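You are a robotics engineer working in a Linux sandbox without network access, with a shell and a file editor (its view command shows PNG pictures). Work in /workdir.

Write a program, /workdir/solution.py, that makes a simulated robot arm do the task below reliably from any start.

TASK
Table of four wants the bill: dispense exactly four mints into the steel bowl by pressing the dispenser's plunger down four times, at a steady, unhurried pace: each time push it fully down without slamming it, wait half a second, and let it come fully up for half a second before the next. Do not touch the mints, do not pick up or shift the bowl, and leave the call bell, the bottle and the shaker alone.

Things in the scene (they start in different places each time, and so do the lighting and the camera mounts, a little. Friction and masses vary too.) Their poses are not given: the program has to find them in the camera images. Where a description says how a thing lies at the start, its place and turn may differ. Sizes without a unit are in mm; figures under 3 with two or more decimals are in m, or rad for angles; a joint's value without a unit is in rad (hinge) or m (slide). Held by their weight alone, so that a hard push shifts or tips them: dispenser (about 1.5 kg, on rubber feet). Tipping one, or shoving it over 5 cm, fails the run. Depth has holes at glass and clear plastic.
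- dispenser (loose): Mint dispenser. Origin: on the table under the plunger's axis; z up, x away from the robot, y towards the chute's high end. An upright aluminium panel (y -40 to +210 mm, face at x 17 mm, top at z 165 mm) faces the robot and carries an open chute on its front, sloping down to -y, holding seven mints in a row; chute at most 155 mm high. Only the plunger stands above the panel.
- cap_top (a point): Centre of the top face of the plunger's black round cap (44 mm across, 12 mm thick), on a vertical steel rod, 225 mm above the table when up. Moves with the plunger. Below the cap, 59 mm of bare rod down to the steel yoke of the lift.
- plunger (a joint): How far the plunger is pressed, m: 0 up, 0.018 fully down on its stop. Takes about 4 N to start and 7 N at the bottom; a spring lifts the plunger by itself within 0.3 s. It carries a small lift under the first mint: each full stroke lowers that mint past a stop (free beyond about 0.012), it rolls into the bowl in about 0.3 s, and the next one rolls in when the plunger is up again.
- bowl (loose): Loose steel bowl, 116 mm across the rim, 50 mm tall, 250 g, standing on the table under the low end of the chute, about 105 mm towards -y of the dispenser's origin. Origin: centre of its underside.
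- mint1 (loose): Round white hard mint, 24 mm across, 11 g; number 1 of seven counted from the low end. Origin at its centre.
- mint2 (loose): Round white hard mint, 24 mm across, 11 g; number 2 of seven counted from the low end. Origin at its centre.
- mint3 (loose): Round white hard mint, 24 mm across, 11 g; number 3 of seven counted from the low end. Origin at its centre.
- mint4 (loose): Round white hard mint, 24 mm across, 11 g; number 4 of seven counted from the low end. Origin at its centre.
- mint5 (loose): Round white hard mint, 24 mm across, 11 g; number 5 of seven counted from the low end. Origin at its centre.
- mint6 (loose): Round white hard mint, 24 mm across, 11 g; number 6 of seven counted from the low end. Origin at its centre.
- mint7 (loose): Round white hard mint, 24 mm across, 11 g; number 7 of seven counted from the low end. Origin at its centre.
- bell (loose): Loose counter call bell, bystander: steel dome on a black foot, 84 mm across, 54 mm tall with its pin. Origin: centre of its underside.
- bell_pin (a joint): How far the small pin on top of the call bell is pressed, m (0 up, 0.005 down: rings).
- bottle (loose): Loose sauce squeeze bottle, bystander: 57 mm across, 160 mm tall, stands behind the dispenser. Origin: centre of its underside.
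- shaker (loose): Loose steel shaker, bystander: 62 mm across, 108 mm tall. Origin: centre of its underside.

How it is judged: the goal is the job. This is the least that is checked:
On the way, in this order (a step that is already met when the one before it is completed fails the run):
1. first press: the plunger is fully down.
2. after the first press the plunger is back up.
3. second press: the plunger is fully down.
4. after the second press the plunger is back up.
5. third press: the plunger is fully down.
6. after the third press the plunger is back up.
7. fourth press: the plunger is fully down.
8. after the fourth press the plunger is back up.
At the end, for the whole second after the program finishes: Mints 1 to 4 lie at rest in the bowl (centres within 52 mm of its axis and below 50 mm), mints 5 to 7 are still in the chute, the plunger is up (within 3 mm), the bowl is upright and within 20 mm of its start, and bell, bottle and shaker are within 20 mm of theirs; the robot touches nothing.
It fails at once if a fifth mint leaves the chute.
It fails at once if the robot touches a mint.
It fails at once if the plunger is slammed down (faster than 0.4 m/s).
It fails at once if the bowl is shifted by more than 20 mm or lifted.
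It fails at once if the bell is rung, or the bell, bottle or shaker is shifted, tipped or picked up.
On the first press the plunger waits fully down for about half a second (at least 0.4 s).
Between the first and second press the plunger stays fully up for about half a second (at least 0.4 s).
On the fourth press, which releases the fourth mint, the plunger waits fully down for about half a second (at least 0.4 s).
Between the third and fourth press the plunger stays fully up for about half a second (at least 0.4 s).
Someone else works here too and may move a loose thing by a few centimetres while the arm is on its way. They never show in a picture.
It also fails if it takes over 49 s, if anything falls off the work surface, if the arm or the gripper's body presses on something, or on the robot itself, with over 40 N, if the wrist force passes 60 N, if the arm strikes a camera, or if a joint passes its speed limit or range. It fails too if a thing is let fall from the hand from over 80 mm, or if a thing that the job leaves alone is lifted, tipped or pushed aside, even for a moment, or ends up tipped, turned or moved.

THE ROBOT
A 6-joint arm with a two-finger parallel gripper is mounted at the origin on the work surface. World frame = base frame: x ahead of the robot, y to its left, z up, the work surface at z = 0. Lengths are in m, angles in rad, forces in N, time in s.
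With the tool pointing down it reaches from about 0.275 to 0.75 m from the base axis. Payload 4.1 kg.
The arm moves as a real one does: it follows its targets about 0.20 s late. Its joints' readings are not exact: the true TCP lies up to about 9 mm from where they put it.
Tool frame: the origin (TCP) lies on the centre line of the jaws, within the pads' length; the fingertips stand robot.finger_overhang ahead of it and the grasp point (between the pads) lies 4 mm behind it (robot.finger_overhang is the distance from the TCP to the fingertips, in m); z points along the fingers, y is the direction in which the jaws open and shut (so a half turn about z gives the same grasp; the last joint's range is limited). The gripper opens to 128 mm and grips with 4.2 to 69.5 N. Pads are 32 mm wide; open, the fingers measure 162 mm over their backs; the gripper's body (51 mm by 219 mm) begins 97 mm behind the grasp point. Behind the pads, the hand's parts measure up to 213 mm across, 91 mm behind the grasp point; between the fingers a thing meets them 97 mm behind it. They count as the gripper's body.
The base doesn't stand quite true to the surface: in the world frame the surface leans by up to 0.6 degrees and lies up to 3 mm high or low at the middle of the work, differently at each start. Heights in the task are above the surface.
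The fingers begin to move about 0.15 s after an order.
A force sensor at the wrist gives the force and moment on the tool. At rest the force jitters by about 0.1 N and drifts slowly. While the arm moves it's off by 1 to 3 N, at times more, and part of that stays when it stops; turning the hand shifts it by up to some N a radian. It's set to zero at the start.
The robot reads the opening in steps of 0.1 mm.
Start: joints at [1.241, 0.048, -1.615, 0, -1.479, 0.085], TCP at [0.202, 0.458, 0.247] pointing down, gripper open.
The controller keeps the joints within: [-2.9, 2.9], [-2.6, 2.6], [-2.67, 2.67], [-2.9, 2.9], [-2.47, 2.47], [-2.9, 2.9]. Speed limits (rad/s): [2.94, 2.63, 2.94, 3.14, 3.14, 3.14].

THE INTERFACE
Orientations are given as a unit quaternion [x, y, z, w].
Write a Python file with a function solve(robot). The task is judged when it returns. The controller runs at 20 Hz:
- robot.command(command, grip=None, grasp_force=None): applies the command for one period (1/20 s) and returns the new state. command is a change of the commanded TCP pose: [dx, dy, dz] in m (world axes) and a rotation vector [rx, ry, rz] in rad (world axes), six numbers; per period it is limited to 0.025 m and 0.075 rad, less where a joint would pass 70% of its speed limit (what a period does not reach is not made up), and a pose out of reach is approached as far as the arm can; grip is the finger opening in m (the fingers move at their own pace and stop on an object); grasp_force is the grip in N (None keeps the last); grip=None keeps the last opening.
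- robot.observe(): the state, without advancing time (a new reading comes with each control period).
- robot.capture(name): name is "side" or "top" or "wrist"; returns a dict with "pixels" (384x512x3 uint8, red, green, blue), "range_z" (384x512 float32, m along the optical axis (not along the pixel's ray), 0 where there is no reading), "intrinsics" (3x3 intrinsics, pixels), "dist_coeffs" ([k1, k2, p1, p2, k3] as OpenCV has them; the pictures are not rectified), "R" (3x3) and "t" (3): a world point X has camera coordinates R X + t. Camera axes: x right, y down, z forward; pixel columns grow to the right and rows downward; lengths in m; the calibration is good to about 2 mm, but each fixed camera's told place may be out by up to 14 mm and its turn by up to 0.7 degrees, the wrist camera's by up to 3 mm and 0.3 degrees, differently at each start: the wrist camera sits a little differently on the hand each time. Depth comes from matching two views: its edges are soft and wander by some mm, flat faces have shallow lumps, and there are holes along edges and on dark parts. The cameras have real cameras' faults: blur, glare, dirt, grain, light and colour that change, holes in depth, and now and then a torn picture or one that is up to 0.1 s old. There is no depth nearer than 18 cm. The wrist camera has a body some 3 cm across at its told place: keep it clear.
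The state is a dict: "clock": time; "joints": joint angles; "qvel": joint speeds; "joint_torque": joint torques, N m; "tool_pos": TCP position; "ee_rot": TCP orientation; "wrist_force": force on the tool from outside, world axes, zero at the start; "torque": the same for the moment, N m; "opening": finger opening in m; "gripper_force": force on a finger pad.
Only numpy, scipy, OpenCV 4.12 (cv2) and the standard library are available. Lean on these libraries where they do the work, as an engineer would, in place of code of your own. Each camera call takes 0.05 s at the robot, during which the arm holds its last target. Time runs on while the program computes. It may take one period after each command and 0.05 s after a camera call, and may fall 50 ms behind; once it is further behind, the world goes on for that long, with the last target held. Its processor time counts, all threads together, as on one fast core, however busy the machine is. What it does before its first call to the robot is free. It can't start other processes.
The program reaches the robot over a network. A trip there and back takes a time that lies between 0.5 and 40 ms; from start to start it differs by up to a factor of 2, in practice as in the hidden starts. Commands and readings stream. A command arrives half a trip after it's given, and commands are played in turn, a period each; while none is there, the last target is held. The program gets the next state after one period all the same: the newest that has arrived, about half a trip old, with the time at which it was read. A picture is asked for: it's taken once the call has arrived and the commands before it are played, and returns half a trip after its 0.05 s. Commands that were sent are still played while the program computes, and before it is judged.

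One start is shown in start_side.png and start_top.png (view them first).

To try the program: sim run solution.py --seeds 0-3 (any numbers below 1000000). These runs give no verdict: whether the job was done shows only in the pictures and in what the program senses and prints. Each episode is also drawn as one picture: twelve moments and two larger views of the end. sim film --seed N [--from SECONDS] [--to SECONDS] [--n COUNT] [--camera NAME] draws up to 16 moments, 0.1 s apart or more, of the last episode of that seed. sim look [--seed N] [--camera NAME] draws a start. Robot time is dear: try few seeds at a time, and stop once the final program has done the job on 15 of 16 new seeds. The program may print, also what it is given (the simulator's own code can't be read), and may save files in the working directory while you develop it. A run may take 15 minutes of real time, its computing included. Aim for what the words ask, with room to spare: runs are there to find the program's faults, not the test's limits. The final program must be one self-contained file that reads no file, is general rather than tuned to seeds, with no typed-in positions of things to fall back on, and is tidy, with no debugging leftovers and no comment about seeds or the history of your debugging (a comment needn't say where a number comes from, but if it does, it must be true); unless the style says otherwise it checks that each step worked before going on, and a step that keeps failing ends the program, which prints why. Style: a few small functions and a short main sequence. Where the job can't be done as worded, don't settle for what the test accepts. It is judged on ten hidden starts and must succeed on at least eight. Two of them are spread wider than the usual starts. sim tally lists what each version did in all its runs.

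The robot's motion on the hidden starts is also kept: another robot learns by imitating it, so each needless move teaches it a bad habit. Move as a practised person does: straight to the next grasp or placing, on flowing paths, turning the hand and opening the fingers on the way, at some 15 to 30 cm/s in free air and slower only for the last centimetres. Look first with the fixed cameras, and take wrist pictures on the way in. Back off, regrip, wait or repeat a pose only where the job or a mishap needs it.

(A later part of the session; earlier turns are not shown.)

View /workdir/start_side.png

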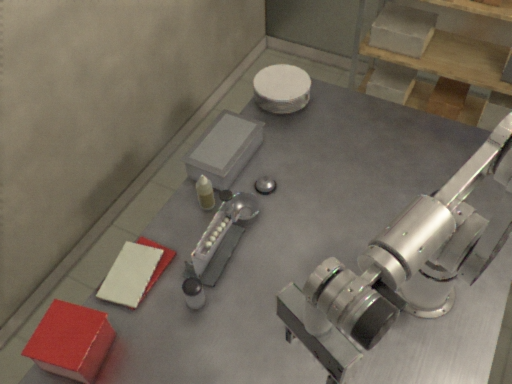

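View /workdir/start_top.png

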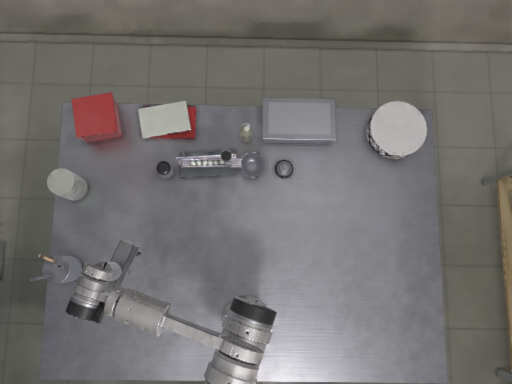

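```bash
cd /workdir; cat > ex.py <<'E'
import numpy as np, pickle, time, cv2
from scipy.spatial.transform import Rotation as Rot
from scipy import ndimage as ni
def cloud(c):
    v,u=np.mgrid[:384,:512]
    n=cv2.undistortPoints(np.stack([u,v],-1).reshape(-1,1,2).astype(np.float32),c['intrinsics'],c['dist_coeffs']).reshape(384,512,2)
    P=np.dstack([n,np.ones((384,512))])*c['range_z'][...,None]
    return (P-c['t'])@c['R']
def cap(c,near,r):
    P=cloud(c); m=(c['range_z']>0)&(P[...,2]>.2)&(P[...,2]<.245)&(np.linalg.norm(P[...,:2]-near,axis=-1)<r)
    print('n',m.sum(),np.median(P[m],0),P[m].mean(0)); return np.median(P[m],0)
def solve(robot):
    L=[];I=[]
    s=robot.observe(); p=s['tool_pos'].copy()
    t=robot.capture('top'); I.append((s,t)); c=cap(t,[.58,.03],.22)
    def go(q,T,yaw=0,shots=()):
        nonlocal p,s
        n=int(T*20); u=np.linspace(0,1,n+1); w=np.diff(u*u*(3-2*u)); d=q-p
        for i,k in enumerate(w):
            s=robot.command([*(d*k),0,0,yaw*k],grip=0.); p=p+d*k; L.append((p.copy(),s))
            if i in shots: I.append((s,robot.capture('wrist')))
    go(np.array([c[0]-.03,c[1]+.05,.31]),3,-1.156,(35,45,52))
    go(p,.6); I.append((s,robot.capture('wrist'))); c=cap(I[-1][1],c[:2],.06)
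    go(np.array([c[0],c[1],.29]),.8);go(p,.5); I.append((s,robot.capture('wrist')))
    go(np.array([c[0],c[1],c[2]+.018]),.8);go(p,.5); I.append((s,robot.capture('wrist')))
    f0=s['wrist_force'][2]
    for i in range(120):
        d=np.array([0,0,-.0004]); s=robot.command([*d,0,0,0]); p=p+d; L.append((p.copy(),s))
        if s['wrist_force'][2]-f0>14: break
    go(p,1); I.append((s,robot.capture('wrist')))
    b=p.copy()
    for i in range(3):
        go(b+[0,0,.027],.6); go(p,.7); I.append((s,robot.capture('wrist')))
        go(b+[0,0,.001],.7); go(p,.8)
    go(b+[0,0,.06],.6); go(p,.7); I.append((s,robot.capture('wrist')))
    pickle.dump((L,I),open('d/e_%d.pkl'%time.time_ns(),'wb'))
    for q,s in L[55:]: print('%.2f'%s['clock'],(q*1000).round(1),(s['tool_pos']*1000).round(1),s['wrist_force'].round(1),s['torque'].round(2))
E
sim run ex.py --seeds 0 > ex.txt; head -c 29000 ex.txt; ls pics
```

```text
seed 0: ran (22.87 s)
  peaks (forces smoothed over 0.04 s; joint_speed as a share of its limit): {'wrist_N': 28.66, 'joint_speed': 0.24}
  printed:
    n 80 [ 0.57859723 -0.10025145  0.22623771] [ 0.57956329 -0.10049749  0.22447879]
    n 1975 [ 0.57421873 -0.10375541  0.23435367] [ 0.57400742 -0.10375377  0.23393788]
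    3.05 [544.2 -43.8 309.2] [533.9 -29.1 307.8] [ 2.6 -2.7  0.3] [-0.1  -0.11 -0.03]
    3.10 [546.1 -46.6 309.5] [536.2 -32.6 308.1] [ 2.9 -1.6 -0. ] [-0.08 -0.09 -0.03]
    3.15 [547.5 -48.6 309.8] [538.6 -36.  308.6] [ 2.6 -2.3 -0.5] [-0.1  -0.09 -0.03]
    3.20 [548.3 -49.8 309.9] [541.1 -39.3 309.3] [ 2.2 -2.8 -0.1] [-0.1  -0.09 -0.03]
    3.25 [548.6 -50.3 310. ] [543.5 -42.2 309.9] [ 2.7 -2.7  0.4] [-0.11 -0.12 -0.03]
    3.30 [548.6 -50.3 310. ] [545.5 -44.7 310.3] [ 2.8 -2.8 -0.1] [-0.12 -0.12 -0.02]
    3.35 [548.6 -50.3 310. ] [546.9 -46.5 310.4] [ 2.6 -3.1  0.2] [-0.12 -0.12 -0.03]
    3.40 [548.6 -50.3 310. ] [547.7 -47.7 310.3] [ 2.4 -2.8  0.2] [-0.11 -0.12 -0.03]
    3.45 [548.6 -50.3 310. ] [548.  -48.4 310.1] [ 2.4 -2.5  0. ] [-0.11 -0.11 -0.03]
    3.50 [548.6 -50.3 310. ] [548.  -48.7 310.1] [ 2.4 -2.2 -0.2] [-0.08 -0.09 -0.03]
    3.55 [548.6 -50.3 310. ] [548.  -48.9 310.2] [ 2.3 -2.3 -0. ] [-0.09 -0.08 -0.02]
    3.60 [548.6 -50.3 310. ] [548.1 -49.  310.3] [ 2.1 -2.1 -0.3] [-0.08 -0.09 -0.03]
    3.65 [548.6 -50.3 310. ] [548.2 -49.1 310.5] [ 2.2 -2.2 -0.2] [-0.08 -0.09 -0.02]
    3.70 [548.6 -50.3 310. ] [548.3 -49.2 310.7] [ 2.2 -2.3 -0.1] [-0.09 -0.09 -0.02]
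    3.75 [548.6 -50.3 310. ] [548.5 -49.3 310.9] [ 2.3 -2.2 -0.3] [-0.08 -0.09 -0.03]
    3.80 [548.6 -50.3 310. ] [548.6 -49.4 311. ] [ 2.4 -2.3 -0.1] [-0.09 -0.1  -0.02]
    3.85 [548.6 -50.3 310. ] [548.7 -49.5 311. ] [ 2.4 -2.3 -0.1] [-0.08 -0.09 -0.03]
    3.97 [548.9 -50.9 309.8] [548.7 -49.6 310.7] [ 2.3 -2.3 -0.2] [-0.08 -0.08 -0.03]
    4.02 [549.7 -52.6 309.1] [548.7 -49.7 310.5] [ 2.1 -2.  -0.1] [-0.07 -0.09 -0.03]
    4.07 [551.  -55.2 308.2] [548.8 -50.  310.4] [ 2.2 -2.   0.3] [-0.05 -0.08 -0.02]
    4.12 [552.6 -58.6 306.9] [548.9 -50.6 310.3] [ 2.4 -2.2  0. ] [-0.06 -0.08 -0.02]
    4.17 [554.5 -62.7 305.4] [549.4 -51.9 309.9] [ 2.  -2.2  0.1] [-0.04 -0.05 -0.02]
    4.22 [556.7 -67.2 303.7] [550.5 -53.9 309.4] [ 2.5 -2.2  0.4] [-0.04 -0.08 -0.03]
    4.27 [559.  -72.  301.9] [552.  -56.7 308.5] [ 2.6 -2.4  0.4] [-0.06 -0.08 -0.03]
    4.32 [561.4 -77.  300. ] [553.7 -60.2 307.2] [ 2.3 -1.9 -0. ] [-0.06 -0.08 -0.03]
    4.37 [563.8 -82.  298.1] [555.7 -64.2 305.6] [ 1.8 -1.9 -0.4] [-0.06 -0.09 -0.03]
    4.42 [566.1 -86.8 296.3] [557.8 -68.6 303.7] [ 1.7 -1.9  0.1] [-0.07 -0.09 -0.02]
    4.47 [568.3 -91.3 294.6] [560.  -73.3 301.7] [ 2.5 -1.7 -0.5] [-0.09 -0.1  -0.03]
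    4.52 [570.2 -95.4 293.1] [562.3 -78.  299.6] [ 2.6 -2.3 -0.4] [-0.09 -0.1  -0.03]
    4.57 [571.9 -98.8 291.8] [564.5 -82.7 297.7] [ 2.9 -2.2 -0.5] [-0.1  -0.11 -0.03]
    4.62 [ 573.1 -101.5  290.9] [566.6 -87.2 295.9] [ 2.5 -2.7 -0.2] [-0.1  -0.1  -0.02]
    4.67 [ 573.9 -103.2  290.2] [568.5 -91.3 294.3] [ 2.6 -3.2 -0.6] [-0.12 -0.12 -0.03]
    4.72 [ 574.2 -103.8  290. ] [570.2 -94.8 292.9] [ 2.5 -3.  -0. ] [-0.12 -0.11 -0.02]
    4.77 [ 574.2 -103.8  290. ] [571.6 -97.7 291.9] [ 2.2 -3.4 -0.2] [-0.14 -0.12 -0.03]
    4.82 [ 574.2 -103.8  290. ] [572.6 -99.8 291.1] [ 2.7 -2.8 -0.5] [-0.14 -0.12 -0.03]
    4.87 [ 574.2 -103.8  290. ] [ 573.3 -101.2  290.7] [ 2.7 -2.9 -0.1] [-0.12 -0.12 -0.04]
    4.92 [ 574.2 -103.8  290. ] [ 573.6 -101.9  290.5] [ 2.7 -2.5 -0.1] [-0.1  -0.11 -0.02]
    4.97 [ 574.2 -103.8  290. ] [ 573.8 -102.3  290.6] [ 2.5 -2.4 -0.1] [-0.1  -0.09 -0.03]
    5.02 [ 574.2 -103.8  290. ] [ 574.  -102.4  290.7] [ 2.4 -2.4 -0.3] [-0.1  -0.09 -0.03]
    5.07 [ 574.2 -103.8  290. ] [ 574.1 -102.5  290.8] [ 2.4 -2.4 -0.3] [-0.1  -0.09 -0.03]
    5.12 [ 574.2 -103.8  290. ] [ 574.2 -102.6  290.9] [ 2.2 -2.3 -0.2] [-0.09 -0.09 -0.03]
    5.17 [ 574.2 -103.8  290. ] [ 574.3 -102.6  291. ] [ 2.2 -2.6 -0.2] [-0.1  -0.08 -0.03]
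    5.22 [ 574.2 -103.8  290. ] [ 574.3 -102.8  291.1] [ 2.4 -2.5  0. ] [-0.1  -0.09 -0.02]
    5.33 [ 574.2 -103.8  289.6] [ 574.4 -103.   291.1] [ 2.3 -2.4 -0.1] [-0.09 -0.09 -0.03]
    5.38 [ 574.2 -103.8  288.4] [ 574.4 -103.1  291. ] [ 2.3 -2.2 -0.1] [-0.08 -0.08 -0.04]
    5.43 [ 574.2 -103.8  286.5] [ 574.6 -103.2  290.8] [ 2.3 -2.4 -0.1] [-0.09 -0.09 -0.02]
    5.48 [ 574.2 -103.8  284.1] [ 574.9 -103.3  290.6] [ 2.3 -2.5  0.2] [-0.09 -0.09 -0.02]
    5.53 [ 574.2 -103.8  281.3] [ 575.2 -103.3  289.8] [ 2.6 -2.5  0.4] [-0.09 -0.1  -0.03]
    5.58 [ 574.2 -103.8  278.1] [ 575.3 -103.4  288.3] [ 2.3 -2.4  0.6] [-0.09 -0.11 -0.02]
    5.63 [ 574.2 -103.8  274.7] [ 575.2 -103.4  286.2] [ 2.  -2.1  0.3] [-0.09 -0.09 -0.02]
    5.68 [ 574.2 -103.8  271.2] [ 574.9 -103.4  283.5] [ 2.8 -2.2  0.6] [-0.1  -0.1  -0.03]
    5.73 [ 574.2 -103.8  267.7] [ 574.7 -103.4  280.4] [ 3.1 -2.7  0.9] [-0.09 -0.09 -0.03]
    5.78 [ 574.2 -103.8  264.3] [ 574.4 -103.3  277.1] [ 2.6 -2.9  0.4] [-0.08 -0.09 -0.03]
    5.83 [ 574.2 -103.8  261.1] [ 574.2 -103.3  273.8] [ 2.7 -2.6 -0.2] [-0.08 -0.09 -0.03]
    5.88 [ 574.2 -103.8  258.2] [ 574.1 -103.3  270.5] [ 2.6 -2.9  0.5] [-0.09 -0.1  -0.03]
    5.93 [ 574.2 -103.8  255.8] [ 574.1 -103.3  267.3] [ 3.1 -2.2  0.4] [-0.1  -0.09 -0.03]
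    5.98 [ 574.2 -103.8  254. ] [ 574.1 -103.3  264.2] [ 2.8 -2.1  0.3] [-0.08 -0.1  -0.02]
    6.03 [ 574.2 -103.8  252.8] [ 574.  -103.3  261.3] [ 2.6 -2.3 -0.2] [-0.1  -0.1  -0.02]
    6.08 [ 574.2 -103.8  252.4] [ 574.  -103.3  258.8] [ 2.5 -1.9 -0.5] [-0.08 -0.1  -0.02]
    6.13 [ 574.2 -103.8  252.4] [ 574.  -103.3  256.7] [ 2.2 -2.4 -0.4] [-0.09 -0.1  -0.03]
    6.18 [ 574.2 -103.8  252.4] [ 573.9 -103.3  255.2] [ 2.4 -2.4 -0. ] [-0.09 -0.1  -0.02]
    6.23 [ 574.2 -103.8  252.4] [ 574.  -103.3  254.2] [ 2.3 -2.6 -0.3] [-0.09 -0.1  -0.03]
    6.28 [ 574.2 -103.8  252.4] [ 574.2 -103.3  253.8] [ 2.2 -2.4 -0.3] [-0.09 -0.1  -0.02]
    6.33 [ 574.2 -103.8  252.4] [ 574.4 -103.3  253.6] [ 2.5 -2.4  0. ] [-0.09 -0.11 -0.03]
    6.38 [ 574.2 -103.8  252.4] [ 574.6 -103.4  253.5] [ 2.6 -2.3 -0.1] [-0.09 -0.1  -0.03]
    6.43 [ 574.2 -103.8  252.4] [ 574.7 -103.4  253.5] [ 2.5 -2.4  0. ] [-0.09 -0.09 -0.03]
    6.48 [ 574.2 -103.8  252.4] [ 574.7 -103.4  253.4] [ 2.5 -2.3  0. ] [-0.09 -0.09 -0.04]
    6.53 [ 574.2 -103.8  252.4] [ 574.7 -103.4  253.3] [ 2.5 -2.5  0.1] [-0.1  -0.1  -0.03]
    6.58 [ 574.2 -103.8  252.4] [ 574.6 -103.4  253.2] [ 2.5 -2.4  0. ] [-0.09 -0.1  -0.03]
    6.70 [ 574.2 -103.8  252. ] [ 574.5 -103.3  252.9] [ 2.6 -2.2  0. ] [-0.09 -0.1  -0.03]
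    6.75 [ 574.2 -103.8  251.6] [ 574.5 -103.3  252.9] [ 2.6 -2.2  0.1] [-0.1  -0.09 -0.03]
    6.80 [ 574.2 -103.8  251.2] [ 574.5 -103.3  252.8] [ 2.4 -2.3  0.1] [-0.09 -0.1  -0.03]
    6.85 [ 574.2 -103.8  250.8] [ 574.5 -103.3  252.6] [ 2.7 -2.3  0.2] [-0.08 -0.11 -0.03]
    6.90 [ 574.2 -103.8  250.4] [ 574.5 -103.4  252.3] [ 2.3 -2.3  0.4] [-0.08 -0.1  -0.03]
    6.95 [ 574.2 -103.8  250. ] [ 574.5 -103.3  252. ] [ 2.4 -2.2  0.2] [-0.08 -0.1  -0.02]
    7.00 [ 574.2 -103.8  249.6] [ 574.4 -103.4  251.6] [ 2.4 -2.1  0. ] [-0.09 -0.09 -0.02]
    7.05 [ 574.2 -103.8  249.2] [ 574.4 -103.3  251.2] [ 2.4 -2.5  0.1] [-0.09 -0.09 -0.02]
    7.10 [ 574.2 -103.8  248.8] [ 574.4 -103.3  250.9] [ 2.4 -2.1  0.1] [-0.08 -0.08 -0.02]
    7.15 [ 574.2 -103.8  248.4] [ 574.4 -103.3  250.5] [ 2.4 -2.1  0.2] [-0.08 -0.1  -0.03]
    7.20 [ 574.2 -103.8  248. ] [ 574.4 -103.3  250.1] [ 2.4 -2.1  0. ] [-0.08 -0.1  -0.02]
    7.25 [ 574.2 -103.8  247.6] [ 574.4 -103.3  249.7] [ 2.4 -2.1 -0.3] [-0.08 -0.1  -0.03]
    7.30 [ 574.2 -103.8  247.2] [ 574.4 -103.3  249.3] [ 2.5 -2.3 -0.1] [-0.1  -0.11 -0.04]
    7.35 [ 574.2 -103.8  246.8] [ 574.4 -103.3  248.9] [ 2.7 -2.3  0.1] [-0.1  -0.1  -0.03]
    7.40 [ 574.2 -103.8  246.4] [ 574.4 -103.3  248.4] [ 2.5 -2.3  0.2] [-0.09 -0.1  -0.03]
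    7.45 [ 574.2 -103.8  246. ] [ 574.4 -103.3  248. ] [ 2.5 -2.3 -0.1] [-0.1  -0.1  -0.03]
    7.50 [ 574.2 -103.8  245.6] [ 574.4 -103.3  247.6] [ 2.6 -2.4 -0. ] [-0.08 -0.1  -0.05]
    7.55 [ 574.2 -103.8  245.2] [ 574.4 -103.3  247.2] [ 2.8 -2.2 -0. ] [-0.09 -0.11 -0.02]
    7.60 [ 574.2 -103.8  244.8] [ 574.4 -103.3  246.8] [ 2.7 -2.3 -0.1] [-0.09 -0.1  -0.03]
    7.65 [ 574.2 -103.8  244.4] [ 574.4 -103.3  246.4] [ 2.6 -2.4 -0.1] [-0.09 -0.1  -0.03]
    7.70 [ 574.2 -103.8  244. ] [ 574.4 -103.3  246. ] [ 2.6 -2.2 -0.2] [-0.09 -0.11 -0.03]
    7.75 [ 574.2 -103.8  243.6] [ 574.4 -103.3  245.6] [ 2.5 -2.2 -0.1] [-0.08 -0.1  -0.03]
    7.80 [ 574.2 -103.8  243.2] [ 574.4 -103.3  245.2] [ 2.8 -2.  -0.1] [-0.09 -0.1  -0.03]
    7.85 [ 574.2 -103.8  242.8] [ 574.4 -103.3  244.8] [ 2.8 -2.2  0. ] [-0.09 -0.1  -0.02]
    7.90 [ 574.2 -103.8  242.4] [ 574.4 -103.3  244.4] [ 2.7 -2.   0.1] [-0.09 -0.1  -0.03]
    7.95 [ 574.2 -103.8  242. ] [ 574.4 -103.3  244. ] [ 2.6 -2.2  0. ] [-0.08 -0.1  -0.03]
    8.00 [ 574.2 -103.8  241.6] [ 574.4 -103.4  243.6] [ 2.5 -2.3  0. ] [-0.09 -0.1  -0.03]
    8.05 [ 574.2 -103.8  241.2] [ 574.4 -103.3  243.2] [ 2.6 -2.1 -0.2] [-0.08 -0.12 -0.03]
    8.10 [ 574.2 -103.8  240.8] [ 574.4 -103.3  242.8] [ 2.7 -2.1  0.2] [-0.07 -0.11 -0.03]
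    8.15 [ 574.2 -103.8  240.4] [ 574.4 -103.3  242.4] [ 2.5 -2.3  0.1] [-0.08 -0.11 -0.04]
    8.20 [ 574.2 -103.8  240. ] [ 574.4 -103.3  242. ] [ 2.2 -2.3  2.5] [-0.05 -0.07 -0.03]
    8.25 [ 574.2 -103.8  239.6] [ 574.4 -103.4  241.7] [ 2.2 -2.5  2.7] [-0.05 -0.03 -0.02]
    8.30 [ 574.2 -103.8  239.2] [ 574.4 -103.3  241.4] [ 2.  -2.4  2.7] [-0.05  0.02 -0.02]
    8.35 [ 574.2 -103.8  238.8] [ 574.5 -103.3  241.1] [ 1.5 -2.6  3.2] [-0.04  0.05 -0.01]
    8.40 [ 574.2 -103.8  238.4] [ 574.5 -103.4  240.7] [ 1.7 -2.4  3.2] [-0.05  0.06 -0.02]
    8.45 [ 574.2 -103.8  238. ] [ 574.4 -103.3  240.3] [ 1.6 -2.2  3.2] [-0.02  0.04 -0.02]
    8.50 [ 574.2 -103.8  237.6] [ 574.5 -103.4  239.8] [ 2.  -2.1  3.1] [-0.01  0.01 -0.02]
    8.55 [ 574.2 -103.8  237.2] [ 574.5 -103.4  239.3] [ 2.1 -2.2  3.1] [ 0.   -0.02 -0.02]
    8.60 [ 574.2 -103.8  236.8] [ 574.5 -103.3  238.9] [ 2.2 -2.2  3.1] [ 0.01 -0.03 -0.01]
    8.65 [ 574.2 -103.8  236.4] [ 574.5 -103.4  238.5] [ 2.1 -2.5  3.1] [ 0.02 -0.03 -0.02]
    8.70 [ 574.2 -103.8  236. ] [ 574.5 -103.4  238.1] [ 2.1 -2.2  3.4] [ 0.03 -0.04 -0.03]
    8.75 [ 574.2 -103.8  235.6] [ 574.5 -103.3  237.7] [ 2.3 -1.9  3.4] [ 0.03 -0.04 -0.02]
    8.80 [ 574.2 -103.8  235.2] [ 574.5 -103.3  237.3] [ 2.3 -1.9  3.4] [ 0.05 -0.05 -0.02]
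    8.85 [ 574.2 -103.8  234.8] [ 574.5 -103.3  236.9] [ 2.1 -1.8  3.4] [ 0.07 -0.06 -0.03]
    8.90 [ 574.2 -103.8  234.4] [ 574.5 -103.3  236.5] [ 2.2 -2.   3.5] [ 0.07 -0.08 -0.02]
    8.95 [ 574.2 -103.8  234. ] [ 574.5 -103.3  236.1] [ 1.9 -2.   4. ] [ 0.08 -0.08 -0.02]
    9.00 [ 574.2 -103.8  233.6] [ 574.5 -103.4  235.7] [ 2.1 -2.1  4.5] [ 0.07 -0.07 -0.03]
    9.05 [ 574.2 -103.8  233.2] [ 574.5 -103.3  235.3] [ 2.  -2.1  4.3] [ 0.09 -0.07 -0.02]
    9.10 [ 574.2 -103.8  232.8] [ 574.5 -103.3  234.9] [ 2.  -1.9  4.3] [ 0.09 -0.08 -0.02]
    9.15 [ 574.2 -103.8  232.4] [ 574.5 -103.4  234.5] [ 2.3 -1.9  4.4] [ 0.1  -0.1  -0.02]
    9.20 [ 574.2 -103.8  232. ] [ 574.5 -103.3  234.1] [ 2.4 -2.   4.4] [ 0.12 -0.11 -0.03]
    9.25 [ 574.2 -103.8  231.6] [ 574.5 -103.4  233.7] [ 2.4 -1.7  4.7] [ 0.13 -0.13 -0.03]
    9.30 [ 574.2 -103.8  231.2] [ 574.5 -103.3  233.3] [ 2.5 -1.8  4.7] [ 0.15 -0.14 -0.02]
    9.35 [ 574.2 -103.8  230.8] [ 574.5 -103.3  232.9] [ 2.8 -1.6  4.7] [ 0.16 -0.16 -0.02]
    9.40 [ 574.2 -103.8  230.4] [ 574.5 -103.3  232.5] [ 2.5 -1.6  4.9] [ 0.16 -0.17 -0.02]
    9.45 [ 574.2 -103.8  230. ] [ 574.5 -103.3  232.1] [ 2.7 -1.5  4.9] [ 0.18 -0.18 -0.02]
    9.50 [ 574.2 -103.8  229.6] [ 574.5 -103.3  231.7] [ 2.6 -1.5  4.8] [ 0.19 -0.2  -0.03]
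    9.55 [ 574.2 -103.8  229.2] [ 574.5 -103.3  231.3] [ 2.9 -1.5  4.8] [ 0.2  -0.21 -0.03]
    9.60 [ 574.2 -103.8  228.8] [ 574.5 -103.3  230.9] [ 3.  -2.   5.3] [ 0.13 -0.21 -0.03]
    9.65 [ 574.2 -103.8  228.4] [ 574.5 -103.4  230.5] [ 2.9 -2.3  5.2] [ 0.07 -0.22 -0.03]
    9.70 [ 574.2 -103.8  228. ] [ 574.5 -103.4  230.1] [ 2.8 -2.1  5.1] [ 0.09 -0.23 -0.03]
    9.75 [ 574.2 -103.8  227.6] [ 574.5 -103.3  229.7] [ 2.8 -2.2  5.2] [ 0.1  -0.23 -0.03]
    9.80 [ 574.2 -103.8  227.2] [ 574.5 -103.3  229.3] [ 2.8 -1.9  5.3] [ 0.1  -0.23 -0.03]
    9.85 [ 574.2 -103.8  226.8] [ 574.5 -103.4  228.9] [ 2.9 -1.9  5.6] [ 0.11 -0.23 -0.03]
    9.90 [ 574.2 -103.8  226.4] [ 574.5 -103.3  228.5] [ 2.7 -1.8  5.4] [ 0.12 -0.23 -0.03]
    9.95 [ 574.2 -103.8  226. ] [ 574.5 -103.3  228.1] [ 2.8 -1.8  5.6] [ 0.14 -0.23 -0.03]
    10.00 [ 574.2 -103.8  225.6] [ 574.5 -103.4  227.7] [ 2.8 -1.8  5.6] [ 0.14 -0.22 -0.03]
    10.05 [ 574.2 -103.8  225.2] [ 574.5 -103.3  227.3] [ 2.7 -1.6  5.6] [ 0.16 -0.23 -0.03]
    10.10 [ 574.2 -103.8  224.8] [ 574.5 -103.3  226.9] [ 2.9 -1.6  5.9] [ 0.17 -0.22 -0.03]
    10.15 [ 574.2 -103.8  224.4] [ 574.5 -103.4  226.5] [ 2.9 -1.3  5.8] [ 0.18 -0.23 -0.02]
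    10.20 [ 574.2 -103.8  224. ] [ 574.5 -103.3  226.2] [ 2.8 -1.4  5.9] [ 0.19 -0.23 -0.04]
    10.25 [ 574.2 -103.8  223.6] [ 574.5 -103.4  225.8] [ 2.6 -1.5  6.1] [ 0.2  -0.23 -0.03]
    10.30 [ 574.2 -103.8  223.2] [ 574.6 -103.4  225.4] [ 2.9 -1.7  6.2] [ 0.21 -0.24 -0.03]
    10.35 [ 574.2 -103.8  222.8] [ 574.6 -103.4  225. ] [ 2.9 -1.7  6.1] [ 0.22 -0.22 -0.02]
    10.40 [ 574.2 -103.8  222.4] [ 574.6 -103.3  224.6] [ 2.7 -1.3  6.3] [ 0.24 -0.24 -0.03]
    10.45 [ 574.2 -103.8  222. ] [ 574.6 -103.3  224.2] [ 2.8 -1.1  6.2] [ 0.25 -0.22 -0.03]
    10.50 [ 574.2 -103.8  221.6] [ 574.6 -103.4  223.9] [ 2.3 -1.1 12.3] [ 0.34 -0.09 -0.01]
    10.55 [ 574.2 -103.8  221.2] [ 574.6 -103.4  223.8] [ 1.2 -1.1 17.7] [ 0.42  0.12 -0.01]
    10.60 [ 574.2 -103.8  221.2] [ 574.7 -103.4  223.8] [ 0.2 -1.1 19. ] [0.42 0.38 0.  ]
    10.65 [ 574.2 -103.8  221.2] [ 574.7 -103.4  223.8] [-0.6 -1.2 21.9] [0.46 0.55 0.  ]
    10.70 [ 574.2 -103.8  221.2] [ 574.7 -103.4  223.7] [-1.1 -1.2 25. ] [0.5  0.67 0.02]
    10.75 [ 574.2 -103.8  221.2] [ 574.7 -103.4  223.7] [-1.8 -1.2 26.3] [0.51 0.77 0.02]
    10.80 [ 574.2 -103.8  221.2] [ 574.7 -103.4  223.7] [-2.  -1.2 26.7] [0.51 0.85 0.02]
    10.85 [ 574.2 -103.8  221.2] [ 574.8 -103.4  223.7] [-2.2 -1.2 27.2] [0.52 0.89 0.02]
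    10.90 [ 574.2 -103.8  221.2] [ 574.8 -103.4  223.7] [-2.2 -1.1 27.8] [0.52 0.91 0.02]
    10.95 [ 574.2 -103.8  221.2] [ 574.8 -103.4  223.7] [-2.3 -1.2 28. ] [0.52 0.93 0.04]
    11.00 [ 574.2 -103.8  221.2] [ 574.8 -103.4  223.7] [-2.3 -1.2 28. ] [0.52 0.96 0.02]
    11.05 [ 574.2 -103.8  221.2] [ 574.8 -103.4  223.7] [-2.4 -1.2 28.1] [0.51 0.96 0.02]
    11.10 [ 574.2 -103.8  221.2] [ 574.8 -103.4  223.7] [-2.4 -1.3 28.2] [0.52 0.96 0.03]
    11.15 [ 574.2 -103.8  221.2] [ 574.8 -103.4  223.7] [-2.5 -1.2 28.2] [0.52 0.97 0.03]
    11.20 [ 574.2 -103.8  221.2] [ 574.8 -103.4  223.7] [-2.4 -1.2 28.3] [0.52 0.98 0.03]
    11.25 [ 574.2 -103.8  221.2] [ 574.8 -103.4  223.7] [-2.5 -1.2 28.3] [0.52 0.98 0.03]
    11.30 [ 574.2 -103.8  221.2] [ 574.8 -103.4  223.7] [-2.5 -1.2 28.3] [0.52 0.97 0.03]
    11.35 [ 574.2 -103.8  221.2] [ 574.8 -103.4  223.7] [-2.5 -1.2 28.3] [0.52 0.98 0.02]
    11.40 [ 574.2 -103.8  221.2] [ 574.8 -103.4  223.7] [-2.5 -1.2 28.4] [0.53 0.97 0.03]
    11.45 [ 574.2 -103.8  221.2] [ 574.8 -103.4  223.7] [-2.5 -1.2 28.3] [0.52 0.97 0.03]
    11.50 [ 574.2 -103.8  221.2] [ 574.8 -103.4  223.7] [-2.5 -1.1 28.2] [0.52 0.97 0.03]
    11.55 [ 574.2 -103.8  221.2] [ 574.8 -103.4  223.7] [-2.4 -1.1 28.3] [0.52 0.98 0.04]
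    11.66 [ 574.2 -103.8  221.7] [ 574.8 -103.4  223.7] [-2.5 -1.2 28.4] [0.52 0.97 0.03]
    11.71 [ 574.2 -103.8  223.2] [ 574.8 -103.4  223.7] [-2.5 -1.2 28.4] [0.52 0.97 0.04]
    11.76 [ 574.2 -103.8  225.4] [ 574.8 -103.4  223.7] [-2.4 -1.2 27.6] [0.5  0.96 0.03]
    11.81 [ 574.2 -103.8  228.2] [ 574.7 -103.4  223.8] [-0.8 -1.4 20.2] [0.39 0.56 0.01]
    11.86 [ 574.2 -103.8  231.3] [ 574.6 -103.4  224. ] [ 2.4 -1.4  5.4] [ 0.2  -0.14 -0.02]
    11.91 [ 574.2 -103.8  234.7] [ 574.5 -103.3  224.7] [ 4.8 -1.4  5.1] [ 0.22 -0.63 -0.04]
    11.96 [ 574.2 -103.8  238. ] [ 574.4 -103.3  226.1] [ 6.  -1.6  4.1] [ 0.18 -0.84 -0.07]
    12.01 [ 574.2 -103.8  241.2] [ 574.4 -103.3  228.3] [ 5.6 -2.1  3.3] [ 0.12 -0.87 -0.05]
    12.06 [ 574.2 -103.8  243.9] [ 574.3 -103.3  231.2] [ 5.3 -1.5  2.9] [ 0.06 -0.8  -0.06]
    12.11 [ 574.2 -103.8  246.2] [ 574.4 -103.3  234.5] [ 4.4 -2.3  2.9] [-0.   -0.54 -0.05]
    12.16 [ 574.2 -103.8  247.6] [ 574.4 -103.3  238. ] [ 3.3 -2.4  1.9] [-0.1  -0.27 -0.04]
    12.21 [ 574.2 -103.8  248.2] [ 574.4 -103.4  241.2] [ 2.2 -3.2  2.2] [-0.16 -0.04 -0.03]
    12.26 [ 574.2 -103.8  248.2] [ 574.5 -103.4  243.8] [ 2.2 -1.7  0.2] [-0.09 -0.08 -0.03]
    12.31 [ 574.2 -103.8  248.2] [ 574.7 -103.4  245.6] [ 2.5 -2.3  0.3] [-0.08 -0.11 -0.02]
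    12.36 [ 574.2 -103.8  248.2] [ 574.6 -103.4  246.8] [ 2.6 -2.   0.1] [-0.09 -0.09 -0.02]
    12.41 [ 574.2 -103.8  248.2] [ 574.5 -103.3  247.4] [ 2.1 -2.1  0.1] [-0.08 -0.09 -0.03]
    12.46 [ 574.2 -103.8  248.2] [ 574.3 -103.3  247.6] [ 2.2 -2.2  0. ] [-0.09 -0.09 -0.03]
    12.51 [ 574.2 -103.8  248.2] [ 574.1 -103.3  247.7] [ 2.5 -2.1 -0.2] [-0.08 -0.09 -0.03]
    12.56 [ 574.2 -103.8  248.2] [ 574.  -103.3  247.8] [ 2.5 -2.2 -0.1] [-0.08 -0.1  -0.02]
    12.61 [ 574.2 -103.8  248.2] [ 574.  -103.3  247.9] [ 2.5 -2.2 -0. ] [-0.09 -0.1  -0.03]
    12.66 [ 574.2 -103.8  248.2] [ 574.  -103.3  248. ] [ 2.6 -2.3  0.1] [-0.09 -0.1  -0.03]
    12.71 [ 574.2 -103.8  248.2] [ 574.1 -103.3  248.2] [ 2.5 -2.4 -0. ] [-0.09 -0.1  -0.03]
    12.76 [ 574.2 -103.8  248.2] [ 574.2 -103.3  248.3] [ 2.5 -2.3  0. ] [-0.09 -0.1  -0.03]
    12.81 [ 574.2 -103.8  248.2] [ 574.3 -103.3  248.4] [ 2.7 -2.  -0. ] [-0.08 -0.1  -0.03]
    12.86 [ 574.2 -103.8  248.2] [ 574.3 -103.3  248.4] [ 2.6 -2.2 -0.1] [-0.08 -0.11 -0.03]
    12.91 [ 574.2 -103.8  248.2] [ 574.3 -103.3  248.5] [ 2.6 -2.3 -0.1] [-0.08 -0.11 -0.03]
    13.03 [ 574.2 -103.8  247.8] [ 574.3 -103.3  248.5] [ 2.6 -2.4 -0.1] [-0.08 -0.1  -0.02]
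    13.07 [ 574.2 -103.8  246.7] [ 574.3 -103.3  248.5] [ 2.7 -2.2 -0.1] [-0.08 -0.1  -0.02]
    13.12 [ 574.2 -103.8  245.1] [ 574.3 -103.3  248.5] [ 2.6 -2.2  0. ] [-0.08 -0.09 -0.02]
    13.18 [ 574.2 -103.8  243. ] [ 574.4 -103.3  248.4] [ 2.4 -2.2  0.3] [-0.08 -0.09 -0.02]
    13.22 [ 574.2 -103.8  240.6] [ 574.7 -103.3  248. ] [ 2.5 -2.5  0.4] [-0.09 -0.11 -0.03]
    13.28 [ 574.2 -103.8  237.9] [ 575.  -103.3  246.9] [ 2.4 -2.3 -0.2] [-0.1  -0.11 -0.03]
    13.32 [ 574.2 -103.8  235.2] [ 575.  -103.3  245.3] [ 2.6 -2.7  0.2] [-0.11 -0.09 -0.02]
    13.38 [ 574.2 -103.8  232.4] [ 574.8 -103.3  243.2] [ 2.4 -2.   0.1] [-0.09 -0.09 -0.02]
    13.43 [ 574.2 -103.8  229.7] [ 574.7 -103.3  240.9] [ 3.  -1.7  3.9] [-0.01 -0.25 -0.03]
    13.47 [ 574.2 -103.8  227.3] [ 574.7 -103.3  238.4] [ 2.8 -1.8  4.1] [ 0.04 -0.32 -0.04]
    13.53 [ 574.2 -103.8  225.2] [ 574.7 -103.3  235.8] [ 3.2 -1.6  5.3] [ 0.06 -0.38 -0.04]
    13.57 [ 574.2 -103.8  223.6] [ 574.7 -103.3  233.2] [ 4.1 -1.6  4.4] [ 0.18 -0.5  -0.04]
    13.62 [ 574.2 -103.8  222.5] [ 574.7 -103.3  230.6] [ 4.2 -1.4  4.6] [ 0.24 -0.63 -0.05]
    13.68 [ 574.2 -103.8  222.2] [ 574.7 -103.3  228.4] [ 5.2 -1.   5.6] [ 0.29 -0.75 -0.05]
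    13.72 [ 574.2 -103.8  222.2] [ 574.7 -103.3  226.4] [ 5.1 -1.2  5.5] [ 0.23 -0.83 -0.06]
    13.78 [ 574.2 -103.8  222.2] [ 574.7 -103.3  225. ] [ 5.7 -1.3  6.1] [ 0.26 -0.9  -0.05]
    13.82 [ 574.2 -103.8  222.2] [ 574.7 -103.3  224.1] [ 5.4 -1.2  6. ] [ 0.29 -0.88 -0.06]
    13.88 [ 574.2 -103.8  222.2] [ 574.8 -103.3  223.8] [ 4.  -0.8 16.5] [ 0.46 -0.59 -0.05]
    13.93 [ 574.2 -103.8  222.2] [ 574.8 -103.3  223.8] [ 3.3 -0.9 17.5] [ 0.46 -0.38 -0.03]
    13.97 [ 574.2 -103.8  222.2] [ 574.9 -103.3  223.8] [ 2.4 -0.9 17.8] [ 0.45 -0.22 -0.03]
    14.03 [ 574.2 -103.8  222.2] [ 574.9 -103.3  223.8] [ 2.1 -0.9 17.8] [ 0.46 -0.12 -0.02]
    14.07 [ 574.2 -103.8  222.2] [ 574.9 -103.3  223.8] [ 1.9 -0.9 18. ] [ 0.46 -0.06 -0.02]
    14.12 [ 574.2 -103.8  222.2] [ 574.9 -103.3  223.8] [ 1.7 -0.9 18. ] [ 0.45 -0.01 -0.02]
    14.18 [ 574.2 -103.8  222.2] [ 574.9 -103.3  223.8] [ 1.6 -0.8 18.1] [ 0.47  0.02 -0.01]
    14.22 [ 574.2 -103.8  222.2] [ 574.9 -103.3  223.8] [ 1.5 -0.8 18.1] [ 0.45  0.03 -0.01]
    14.28 [ 574.2 -103.8  222.2] [ 574.9 -103.3  223.8] [ 1.5 -0.9 18.2] [ 0.45  0.04 -0.01]
    14.32 [ 574.2 -103.8  222.2] [ 574.9 -103.3  223.8] [ 1.5 -0.9 18.1] [ 0.45  0.05 -0.01]
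    14.38 [ 574.2 -103.8  222.2] [ 574.9 -103.3  223.8] [ 1.4 -0.9 18.2] [ 0.46  0.05 -0.01]
    14.43 [ 574.2 -103.8  222.2] [ 574.9 -103.3  223.8] [ 1.4 -0.9 18.1] [ 0.46  0.05 -0.01]
    14.47 [ 574.2 -103.8  222.2] [ 574.9 -103.3  223.8] [ 1.4 -0.9 18.2] [ 0.45  0.06 -0.01]
    14.53 [ 574.2 -103.8  222.7] [ 574.9 -103.3  223.8] [ 1.3 -0.9 18.3] [ 0.44  0.04 -0.01]
    14.57 [ 574.2 -103.8  224.1] [ 574.9 -103.3  223.8] [ 1.4 -0.9 18.3] [ 0.46  0.05 -0.01]
    14.62 [ 574.2 -103.8  226.2] [ 574.9 -103.3  223.8] [ 1.4 -1.  18. ] [ 0.45  0.06 -0.01]
    14.68 [ 574.2 -103.8  228.9] [ 574.9 -103.3  223.9] [ 2.9 -1.  12.1] [ 0.36 -0.27 -0.03]
    14.72 [ 574.2 -103.8  231.9] [ 574.8 -103.3  224.2] [ 4.9 -1.2  5. ] [ 0.27 -0.74 -0.05]
    14.78 [ 574.2 -103.8  235.2] [ 574.6 -103.2  225.1] [ 6.4 -1.3  5. ] [ 0.23 -1.03 -0.07]
    14.82 [ 574.2 -103.8  238.4] [ 574.6 -103.2  226.7] [ 6.2 -1.4  4.3] [ 0.17 -1.12 -0.08]
    14.88 [ 574.2 -103.8  241.4] [ 574.5 -103.2  229.1] [ 6.8 -2.3  3.2] [ 0.09 -1.17 -0.08]
    14.93 [ 574.2 -103.8  244.1] [ 574.5 -103.2  232.1] [ 6.  -2.7  2.8] [-0.01 -0.97 -0.08]
    14.97 [ 574.2 -103.8  246.2] [ 574.5 -103.3  235.4] [ 5.1 -2.   2.6] [-0.04 -0.82 -0.07]
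    15.03 [ 574.2 -103.8  247.6] [ 574.5 -103.3  238.7] [ 4.1 -2.8  2. ] [-0.11 -0.57 -0.06]
    15.07 [ 574.2 -103.8  248.2] [ 574.6 -103.3  241.7] [ 3.4 -2.7  2.3] [-0.18 -0.38 -0.05]
    15.12 [ 574.2 -103.8  248.2] [ 574.4 -103.2  244.1] [ 1.9 -2.2  0.4] [-0.09 -0.07 -0.02]
    15.18 [ 574.2 -103.8  248.2] [ 574.3 -103.2  245.7] [ 2.3 -2.2  0.4] [-0.1  -0.09 -0.03]
    15.22 [ 574.2 -103.8  248.2] [ 574.4 -103.2  246.8] [ 2.5 -2.3  0.3] [-0.09 -0.1  -0.03]
    15.28 [ 574.2 -103.8  248.2] [ 574.3 -103.2  247.3] [ 2.5 -2.5  0.1] [-0.1  -0.11 -0.03]
    15.32 [ 574.2 -103.8  248.2] [ 574.1 -103.2  247.5] [ 2.4 -2.4 -0.1] [-0.09 -0.09 -0.02]
    15.38 [ 574.2 -103.8  248.2] [ 574.  -103.2  247.6] [ 2.5 -2.5 -0.1] [-0.09 -0.1  -0.02]
    15.43 [ 574.2 -103.8  248.2] [ 573.9 -103.2  247.7] [ 2.6 -2.5 -0.1] [-0.09 -0.1  -0.03]
    15.47 [ 574.2 -103.8  248.2] [ 574.  -103.2  247.9] [ 2.4 -2.5 -0.2] [-0.1  -0.09 -0.03]
    15.53 [ 574.2 -103.8  248.2] [ 574.  -103.2  248. ] [ 2.3 -2.5 -0.2] [-0.1  -0.09 -0.02]
    15.57 [ 574.2 -103.8  248.2] [ 574.1 -103.2  248.1] [ 2.4 -2.7  0. ] [-0.1  -0.09 -0.04]
    15.62 [ 574.2 -103.8  248.2] [ 574.2 -103.2  248.3] [ 2.7 -2.4 -0.2] [-0.09 -0.09 -0.03]
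    15.68 [ 574.2 -103.8  248.2] [ 574.2 -103.2  248.4] [ 2.7 -2.5 -0.1] [-0.09 -0.1  -0.02]
    15.72 [ 574.2 -103.8  248.2] [ 574.3 -103.2  248.4] [ 2.7 -2.5 -0.1] [-0.1  -0.11 -0.03]
    15.78 [ 574.2 -103.8  248.2] [ 574.3 -103.2  248.4] [ 2.6 -2.4 -0.2] [-0.09 -0.09 -0.03]
    15.88 [ 574.2 -103.8  247.8] [ 574.3 -103.2  248.5] [ 2.7 -2.4 -0.2] [-0.09 -0.1  -0.02]
    15.93 [ 574.2 -103.8  246.7] [ 574.3 -103.2  248.6] [ 2.6 -2.3 -0.1] [-0.1  -0.1  -0.02]
    15.98 [ 574.2 -103.8  245.1] [ 574.3 -103.2  248.6] [ 2.6 -2.3 -0.2] [-0.09 -0.1  -0.04]
    16.03 [ 574.2 -103.8  243. ] [ 574.4 -103.2  248.5] [ 2.6 -2.4  0.2] [-0.09 -0.09 -0.03]
    16.08 [ 574.2 -103.8  240.6] [ 574.8 -103.3  248. ] [ 2.9 -2.5  0.2] [-0.09 -0.11 -0.03]
    16.13 [ 574.2 -103.8  237.9] [ 575.  -103.3  247. ] [ 2.7 -2.3  0. ] [-0.09 -0.1  -0.03]
    16.18 [ 574.2 -103.8  235.2] [ 575.  -103.3  245.4] [ 2.6 -2.6  0.4] [-0.09 -0.1  -0.03]
    16.23 [ 574.2 -103.8  232.4] [ 574.8 -103.3  243.3] [ 2.5 -2.5  0. ] [-0.08 -0.08 -0.03]
    16.28 [ 574.2 -103.8  229.7] [ 574.7 -103.3  240.9] [ 3.  -2.5  3.5] [-0.02 -0.26 -0.03]
    16.33 [ 574.2 -103.8  227.3] [ 574.7 -103.3  238.3] [ 3.4 -2.1  3.9] [ 0.04 -0.32 -0.04]
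    16.38 [ 574.2 -103.8  225.2] [ 574.7 -103.3  235.7] [ 3.1 -2.4  5.5] [ 0.05 -0.4  -0.04]
    16.43 [ 574.2 -103.8  223.6] [ 574.7 -103.3  233.1] [ 3.6 -2.2  4.6] [ 0.17 -0.52 -0.05]
    16.48 [ 574.2 -103.8  222.5] [ 574.7 -103.3  230.6] [ 5.  -1.2  4.7] [ 0.24 -0.65 -0.04]
    16.53 [ 574.2 -103.8  222.2] [ 574.7 -103.3  228.3] [ 5.  -0.7  5.6] [ 0.29 -0.77 -0.05]
    16.58 [ 574.2 -103.8  222.2] [ 574.7 -103.3  226.4] [ 5.4 -0.8  5.5] [ 0.34 -0.85 -0.05]
    16.63 [ 574.2 -103.8  222.2] [ 574.7 -103.3  225. ] [ 5.7 -0.6  5.8] [ 0.37 -0.9  -0.05]
    16.68 [ 574.2 -103.8  222.2] [ 574.7 -103.2  224.1] [ 5.3 -0.5  6. ] [ 0.4  -0.89 -0.06]
    16.73 [ 574.2 -103.8  222.2] [ 574.8 -103.3  223.8] [ 4.1 -0.1 16.5] [ 0.58 -0.61 -0.04]
    16.78 [ 574.2 -103.8  222.2] [ 574.8 -103.3  223.8] [ 3.2 -0.3 17.2] [ 0.58 -0.4  -0.03]
    16.83 [ 574.2 -103.8  222.2] [ 574.9 -103.3  223.8] [ 2.6 -0.3 17.4] [ 0.59 -0.23 -0.  ]
    16.88 [ 574.2 -103.8  222.2] [ 574.9 -103.3  223.8] [ 2.3 -0.4 17.7] [ 0.58 -0.14 -0.02]
    16.93 [ 574.2 -103.8  222.2] [ 574.9 -103.3  223.8] [ 2.  -0.4 17.8] [ 0.58 -0.08 -0.01]
    16.98 [ 574.2 -103.8  222.2] [ 574.9 -103.3  223.8] [ 1.9 -0.4 18. ] [ 0.58 -0.04 -0.01]
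    17.03 [ 574.2 -103.8  222.2] [ 574.9 -103.3  223.8] [ 1.7 -0.4 18. ] [ 0.58 -0.01 -0.02]
    17.08 [ 574.2 -103.8  222.2] [ 574.9 -103.3  223.8] [ 1.7 -0.4 18. ] [ 0.58  0.01 -0.02]
    17.13 [ 574.2 -103.8  222.2] [ 574.9 -103.3  223.8] [ 1.6 -0.4 18. ] [ 0.58  0.02 -0.02]
    17.18 [ 574.2 -103.8  222.2] [ 574.9 -103.3  223.8] [ 1.5 -0.4 18. ] [ 0.58  0.03 -0.02]
    17.23 [ 574.2 -103.8  222.2] [ 574.9 -103.3  223.8] [ 1.5 -0.5 18.1] [ 0.59  0.02 -0.  ]
    17.28 [ 574.2 -103.8  222.2] [ 574.9 -103.3  223.8] [ 1.5 -0.3 18. ] [ 0.58  0.03 -0.01]
    17.33 [ 574.2 -103.8  222.2] [ 574.9 -103.3  223.8] [ 1.5 -0.4 18. ] [ 0.59  0.03 -0.02]
    17.38 [ 574.2 -103.8  222.7] [ 574.9 -103.3  223.8] [ 1.6 -0.4 18.1] [ 0.58  0.03 -0.01]
    17.43 [ 574.2 -103.8  224.1] [ 574.9 -103.3  223.8] [ 1.5 -0.4 18. ] [ 0.58  0.03 -0.01]
    17.48 [ 574.2 -103.8  226.2] [ 574.9 -103.3  223.8] [ 1.4 -0.4 17.8] [ 0.59  0.03 -0.02]
    17.53 [ 574.2 -103.8  228.9] [ 574.9 -103.3  223.9] [ 3.  -0.4 11.6] [ 0.48 -0.3  -0.02]
    17.58 [ 574.2 -103.8  231.9] [ 574.8 -103.3  224.2] [ 5.1 -0.5  4.6] [ 0.39 -0.77 -0.05]
    17.63 [ 574.2 -103.8  235.2] [ 574.6 -103.2  225.1] [ 6.2 -0.4  4. ] [ 0.33 -1.04 -0.07]
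    17.68 [ 574.2 -103.8  238.4] [ 574.6 -103.2  226.7] [ 6.1 -0.8  4. ] [ 0.26 -1.12 -0.07]
    17.73 [ 574.2 -103.8  241.4] [ 574.5 -103.2  229.1] [ 6.5 -1.   3.5] [ 0.2  -1.18 -0.08]
    17.78 [ 574.2 -103.8  244.1] [ 574.5 -103.2  232. ] [ 5.9 -1.8  3.2] [ 0.08 -1.01 -0.08]
    17.83 [ 574.2 -103.8  246.2] [ 574.5 -103.3  235.4] [ 5.5 -1.8  2.9] [ 0.   -0.82 -0.06]
    17.88 [ 574.2 -103.8  247.6] [ 574.5 -103.3  238.7] [ 4.7 -2.   2.1] [-0.07 -0.56 -0.05]
    17.93 [ 574.2 -103.8  248.2] [ 574.5 -103.3  241.7] [ 3.6 -2.3  2.3] [-0.13 -0.38 -0.05]
    17.98 [ 574.2 -103.8  248.2] [ 574.4 -103.2  244.1] [ 1.8 -2.1  0.5] [-0.09 -0.08 -0.04]
    18.03 [ 574.2 -103.8  248.2] [ 574.4 -103.2  245.8] [ 2.4 -2.4  0.4] [-0.09 -0.09 -0.04]
    18.08 [ 574.2 -103.8  248.2] [ 574.4 -103.3  246.8] [ 2.8 -2.1  0.2] [-0.08 -0.11 -0.03]
    18.13 [ 574.2 -103.8  248.2] [ 574.3 -103.2  247.3] [ 2.4 -2.3  0.1] [-0.09 -0.11 -0.03]
    18.18 [ 574.2 -103.8  248.2] [ 574.1 -103.2  247.5] [ 2.5 -2.5 -0.2] [-0.1  -0.11 -0.03]
    18.23 [ 574.2 -103.8  248.2] [ 574.  -103.2  247.6] [ 2.4 -2.5 -0.2] [-0.09 -0.09 -0.03]
    18.28 [ 574.2 -103.8  248.2] [ 573.9 -103.2  247.8] [ 2.6 -2.4 -0.2] [-0.09 -0.1  -0.04]
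    18.33 [ 574.2 -103.8  248.2] [ 573.9 -103.2  247.9] [ 2.6 -2.5 -0.1] [-0.1  -0.1  -0.03]
    18.38 [ 574.2 -103.8  248.2] [ 574.  -103.2  248. ] [ 2.7 -2.3  0. ] [-0.1  -0.1  -0.03]
    18.43 [ 574.2 -103.8  248.2] [ 574.1 -103.2  248.1] [ 2.4 -2.5 -0. ] [-0.09 -0.09 -0.04]
    18.48 [ 574.2 -103.8  248.2] [ 574.2 -103.2  248.3] [ 2.5 -2.6 -0.2] [-0.1  -0.1  -0.03]
    18.53 [ 574.2 -103.8  248.2] [ 574.3 -103.2  248.3] [ 2.5 -2.5  0.1] [-0.09 -0.1  -0.03]
    18.58 [ 574.2 -103.8  248.2] [ 574.3 -103.3  248.4] [ 2.6 -2.5  0.1] [-0.1  -0.09 -0.02]
    18.63 [ 574.2 -103.8  248.2] [ 574.3 -103.3  248.4] [ 2.6 -2.4 -0.2] [-0.1  -0.1  -0.02]
    18.75 [ 574.2 -103.8  247.8] [ 574.3 -103.3  248.5] [ 2.5 -2.5 -0. ] [-0.1  -0.1  -0.03]
    18.80 [ 574.2 -103.8  246.7] [ 574.3 -103.3  248.6] [ 2.5 -2.4 -0.2] [-0.09 -0.08 -0.04]
    18.85 [ 574.2 -103.8  245.1] [ 574.3 -103.3  248.6] [ 2.5 -2.5  0. ] [-0.1  -0.1  -0.03]
    18.90 [ 574.2 -103.8  243. ] [ 574.4 -103.3  248.5] [ 2.5 -2.4  0.1] [-0.1  -0.08 -0.03]
    18.95 [ 574.2 -103.8  240.6] [ 574.7 -103.4  248. ] [ 2.7 -2.2  0.1] [-0.1  -0.1  -0.03]
    19.00 [ 574.2 -103.8  237.9] [ 575.  -103.4  247. ] [ 2.5 -2.9  0.1] [-0.1  -0.11 -0.03]
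    19.05 [ 574.2 -103.8  235.2] [ 575.  -103.4  245.4] [ 2.6 -2.7  0.3] [-0.09 -0.11 -0.03]
    19.10 [ 574.2 -103.8  232.4] [ 574.8 -103.4  243.3] [ 2.5 -2.film_7_0.png
```

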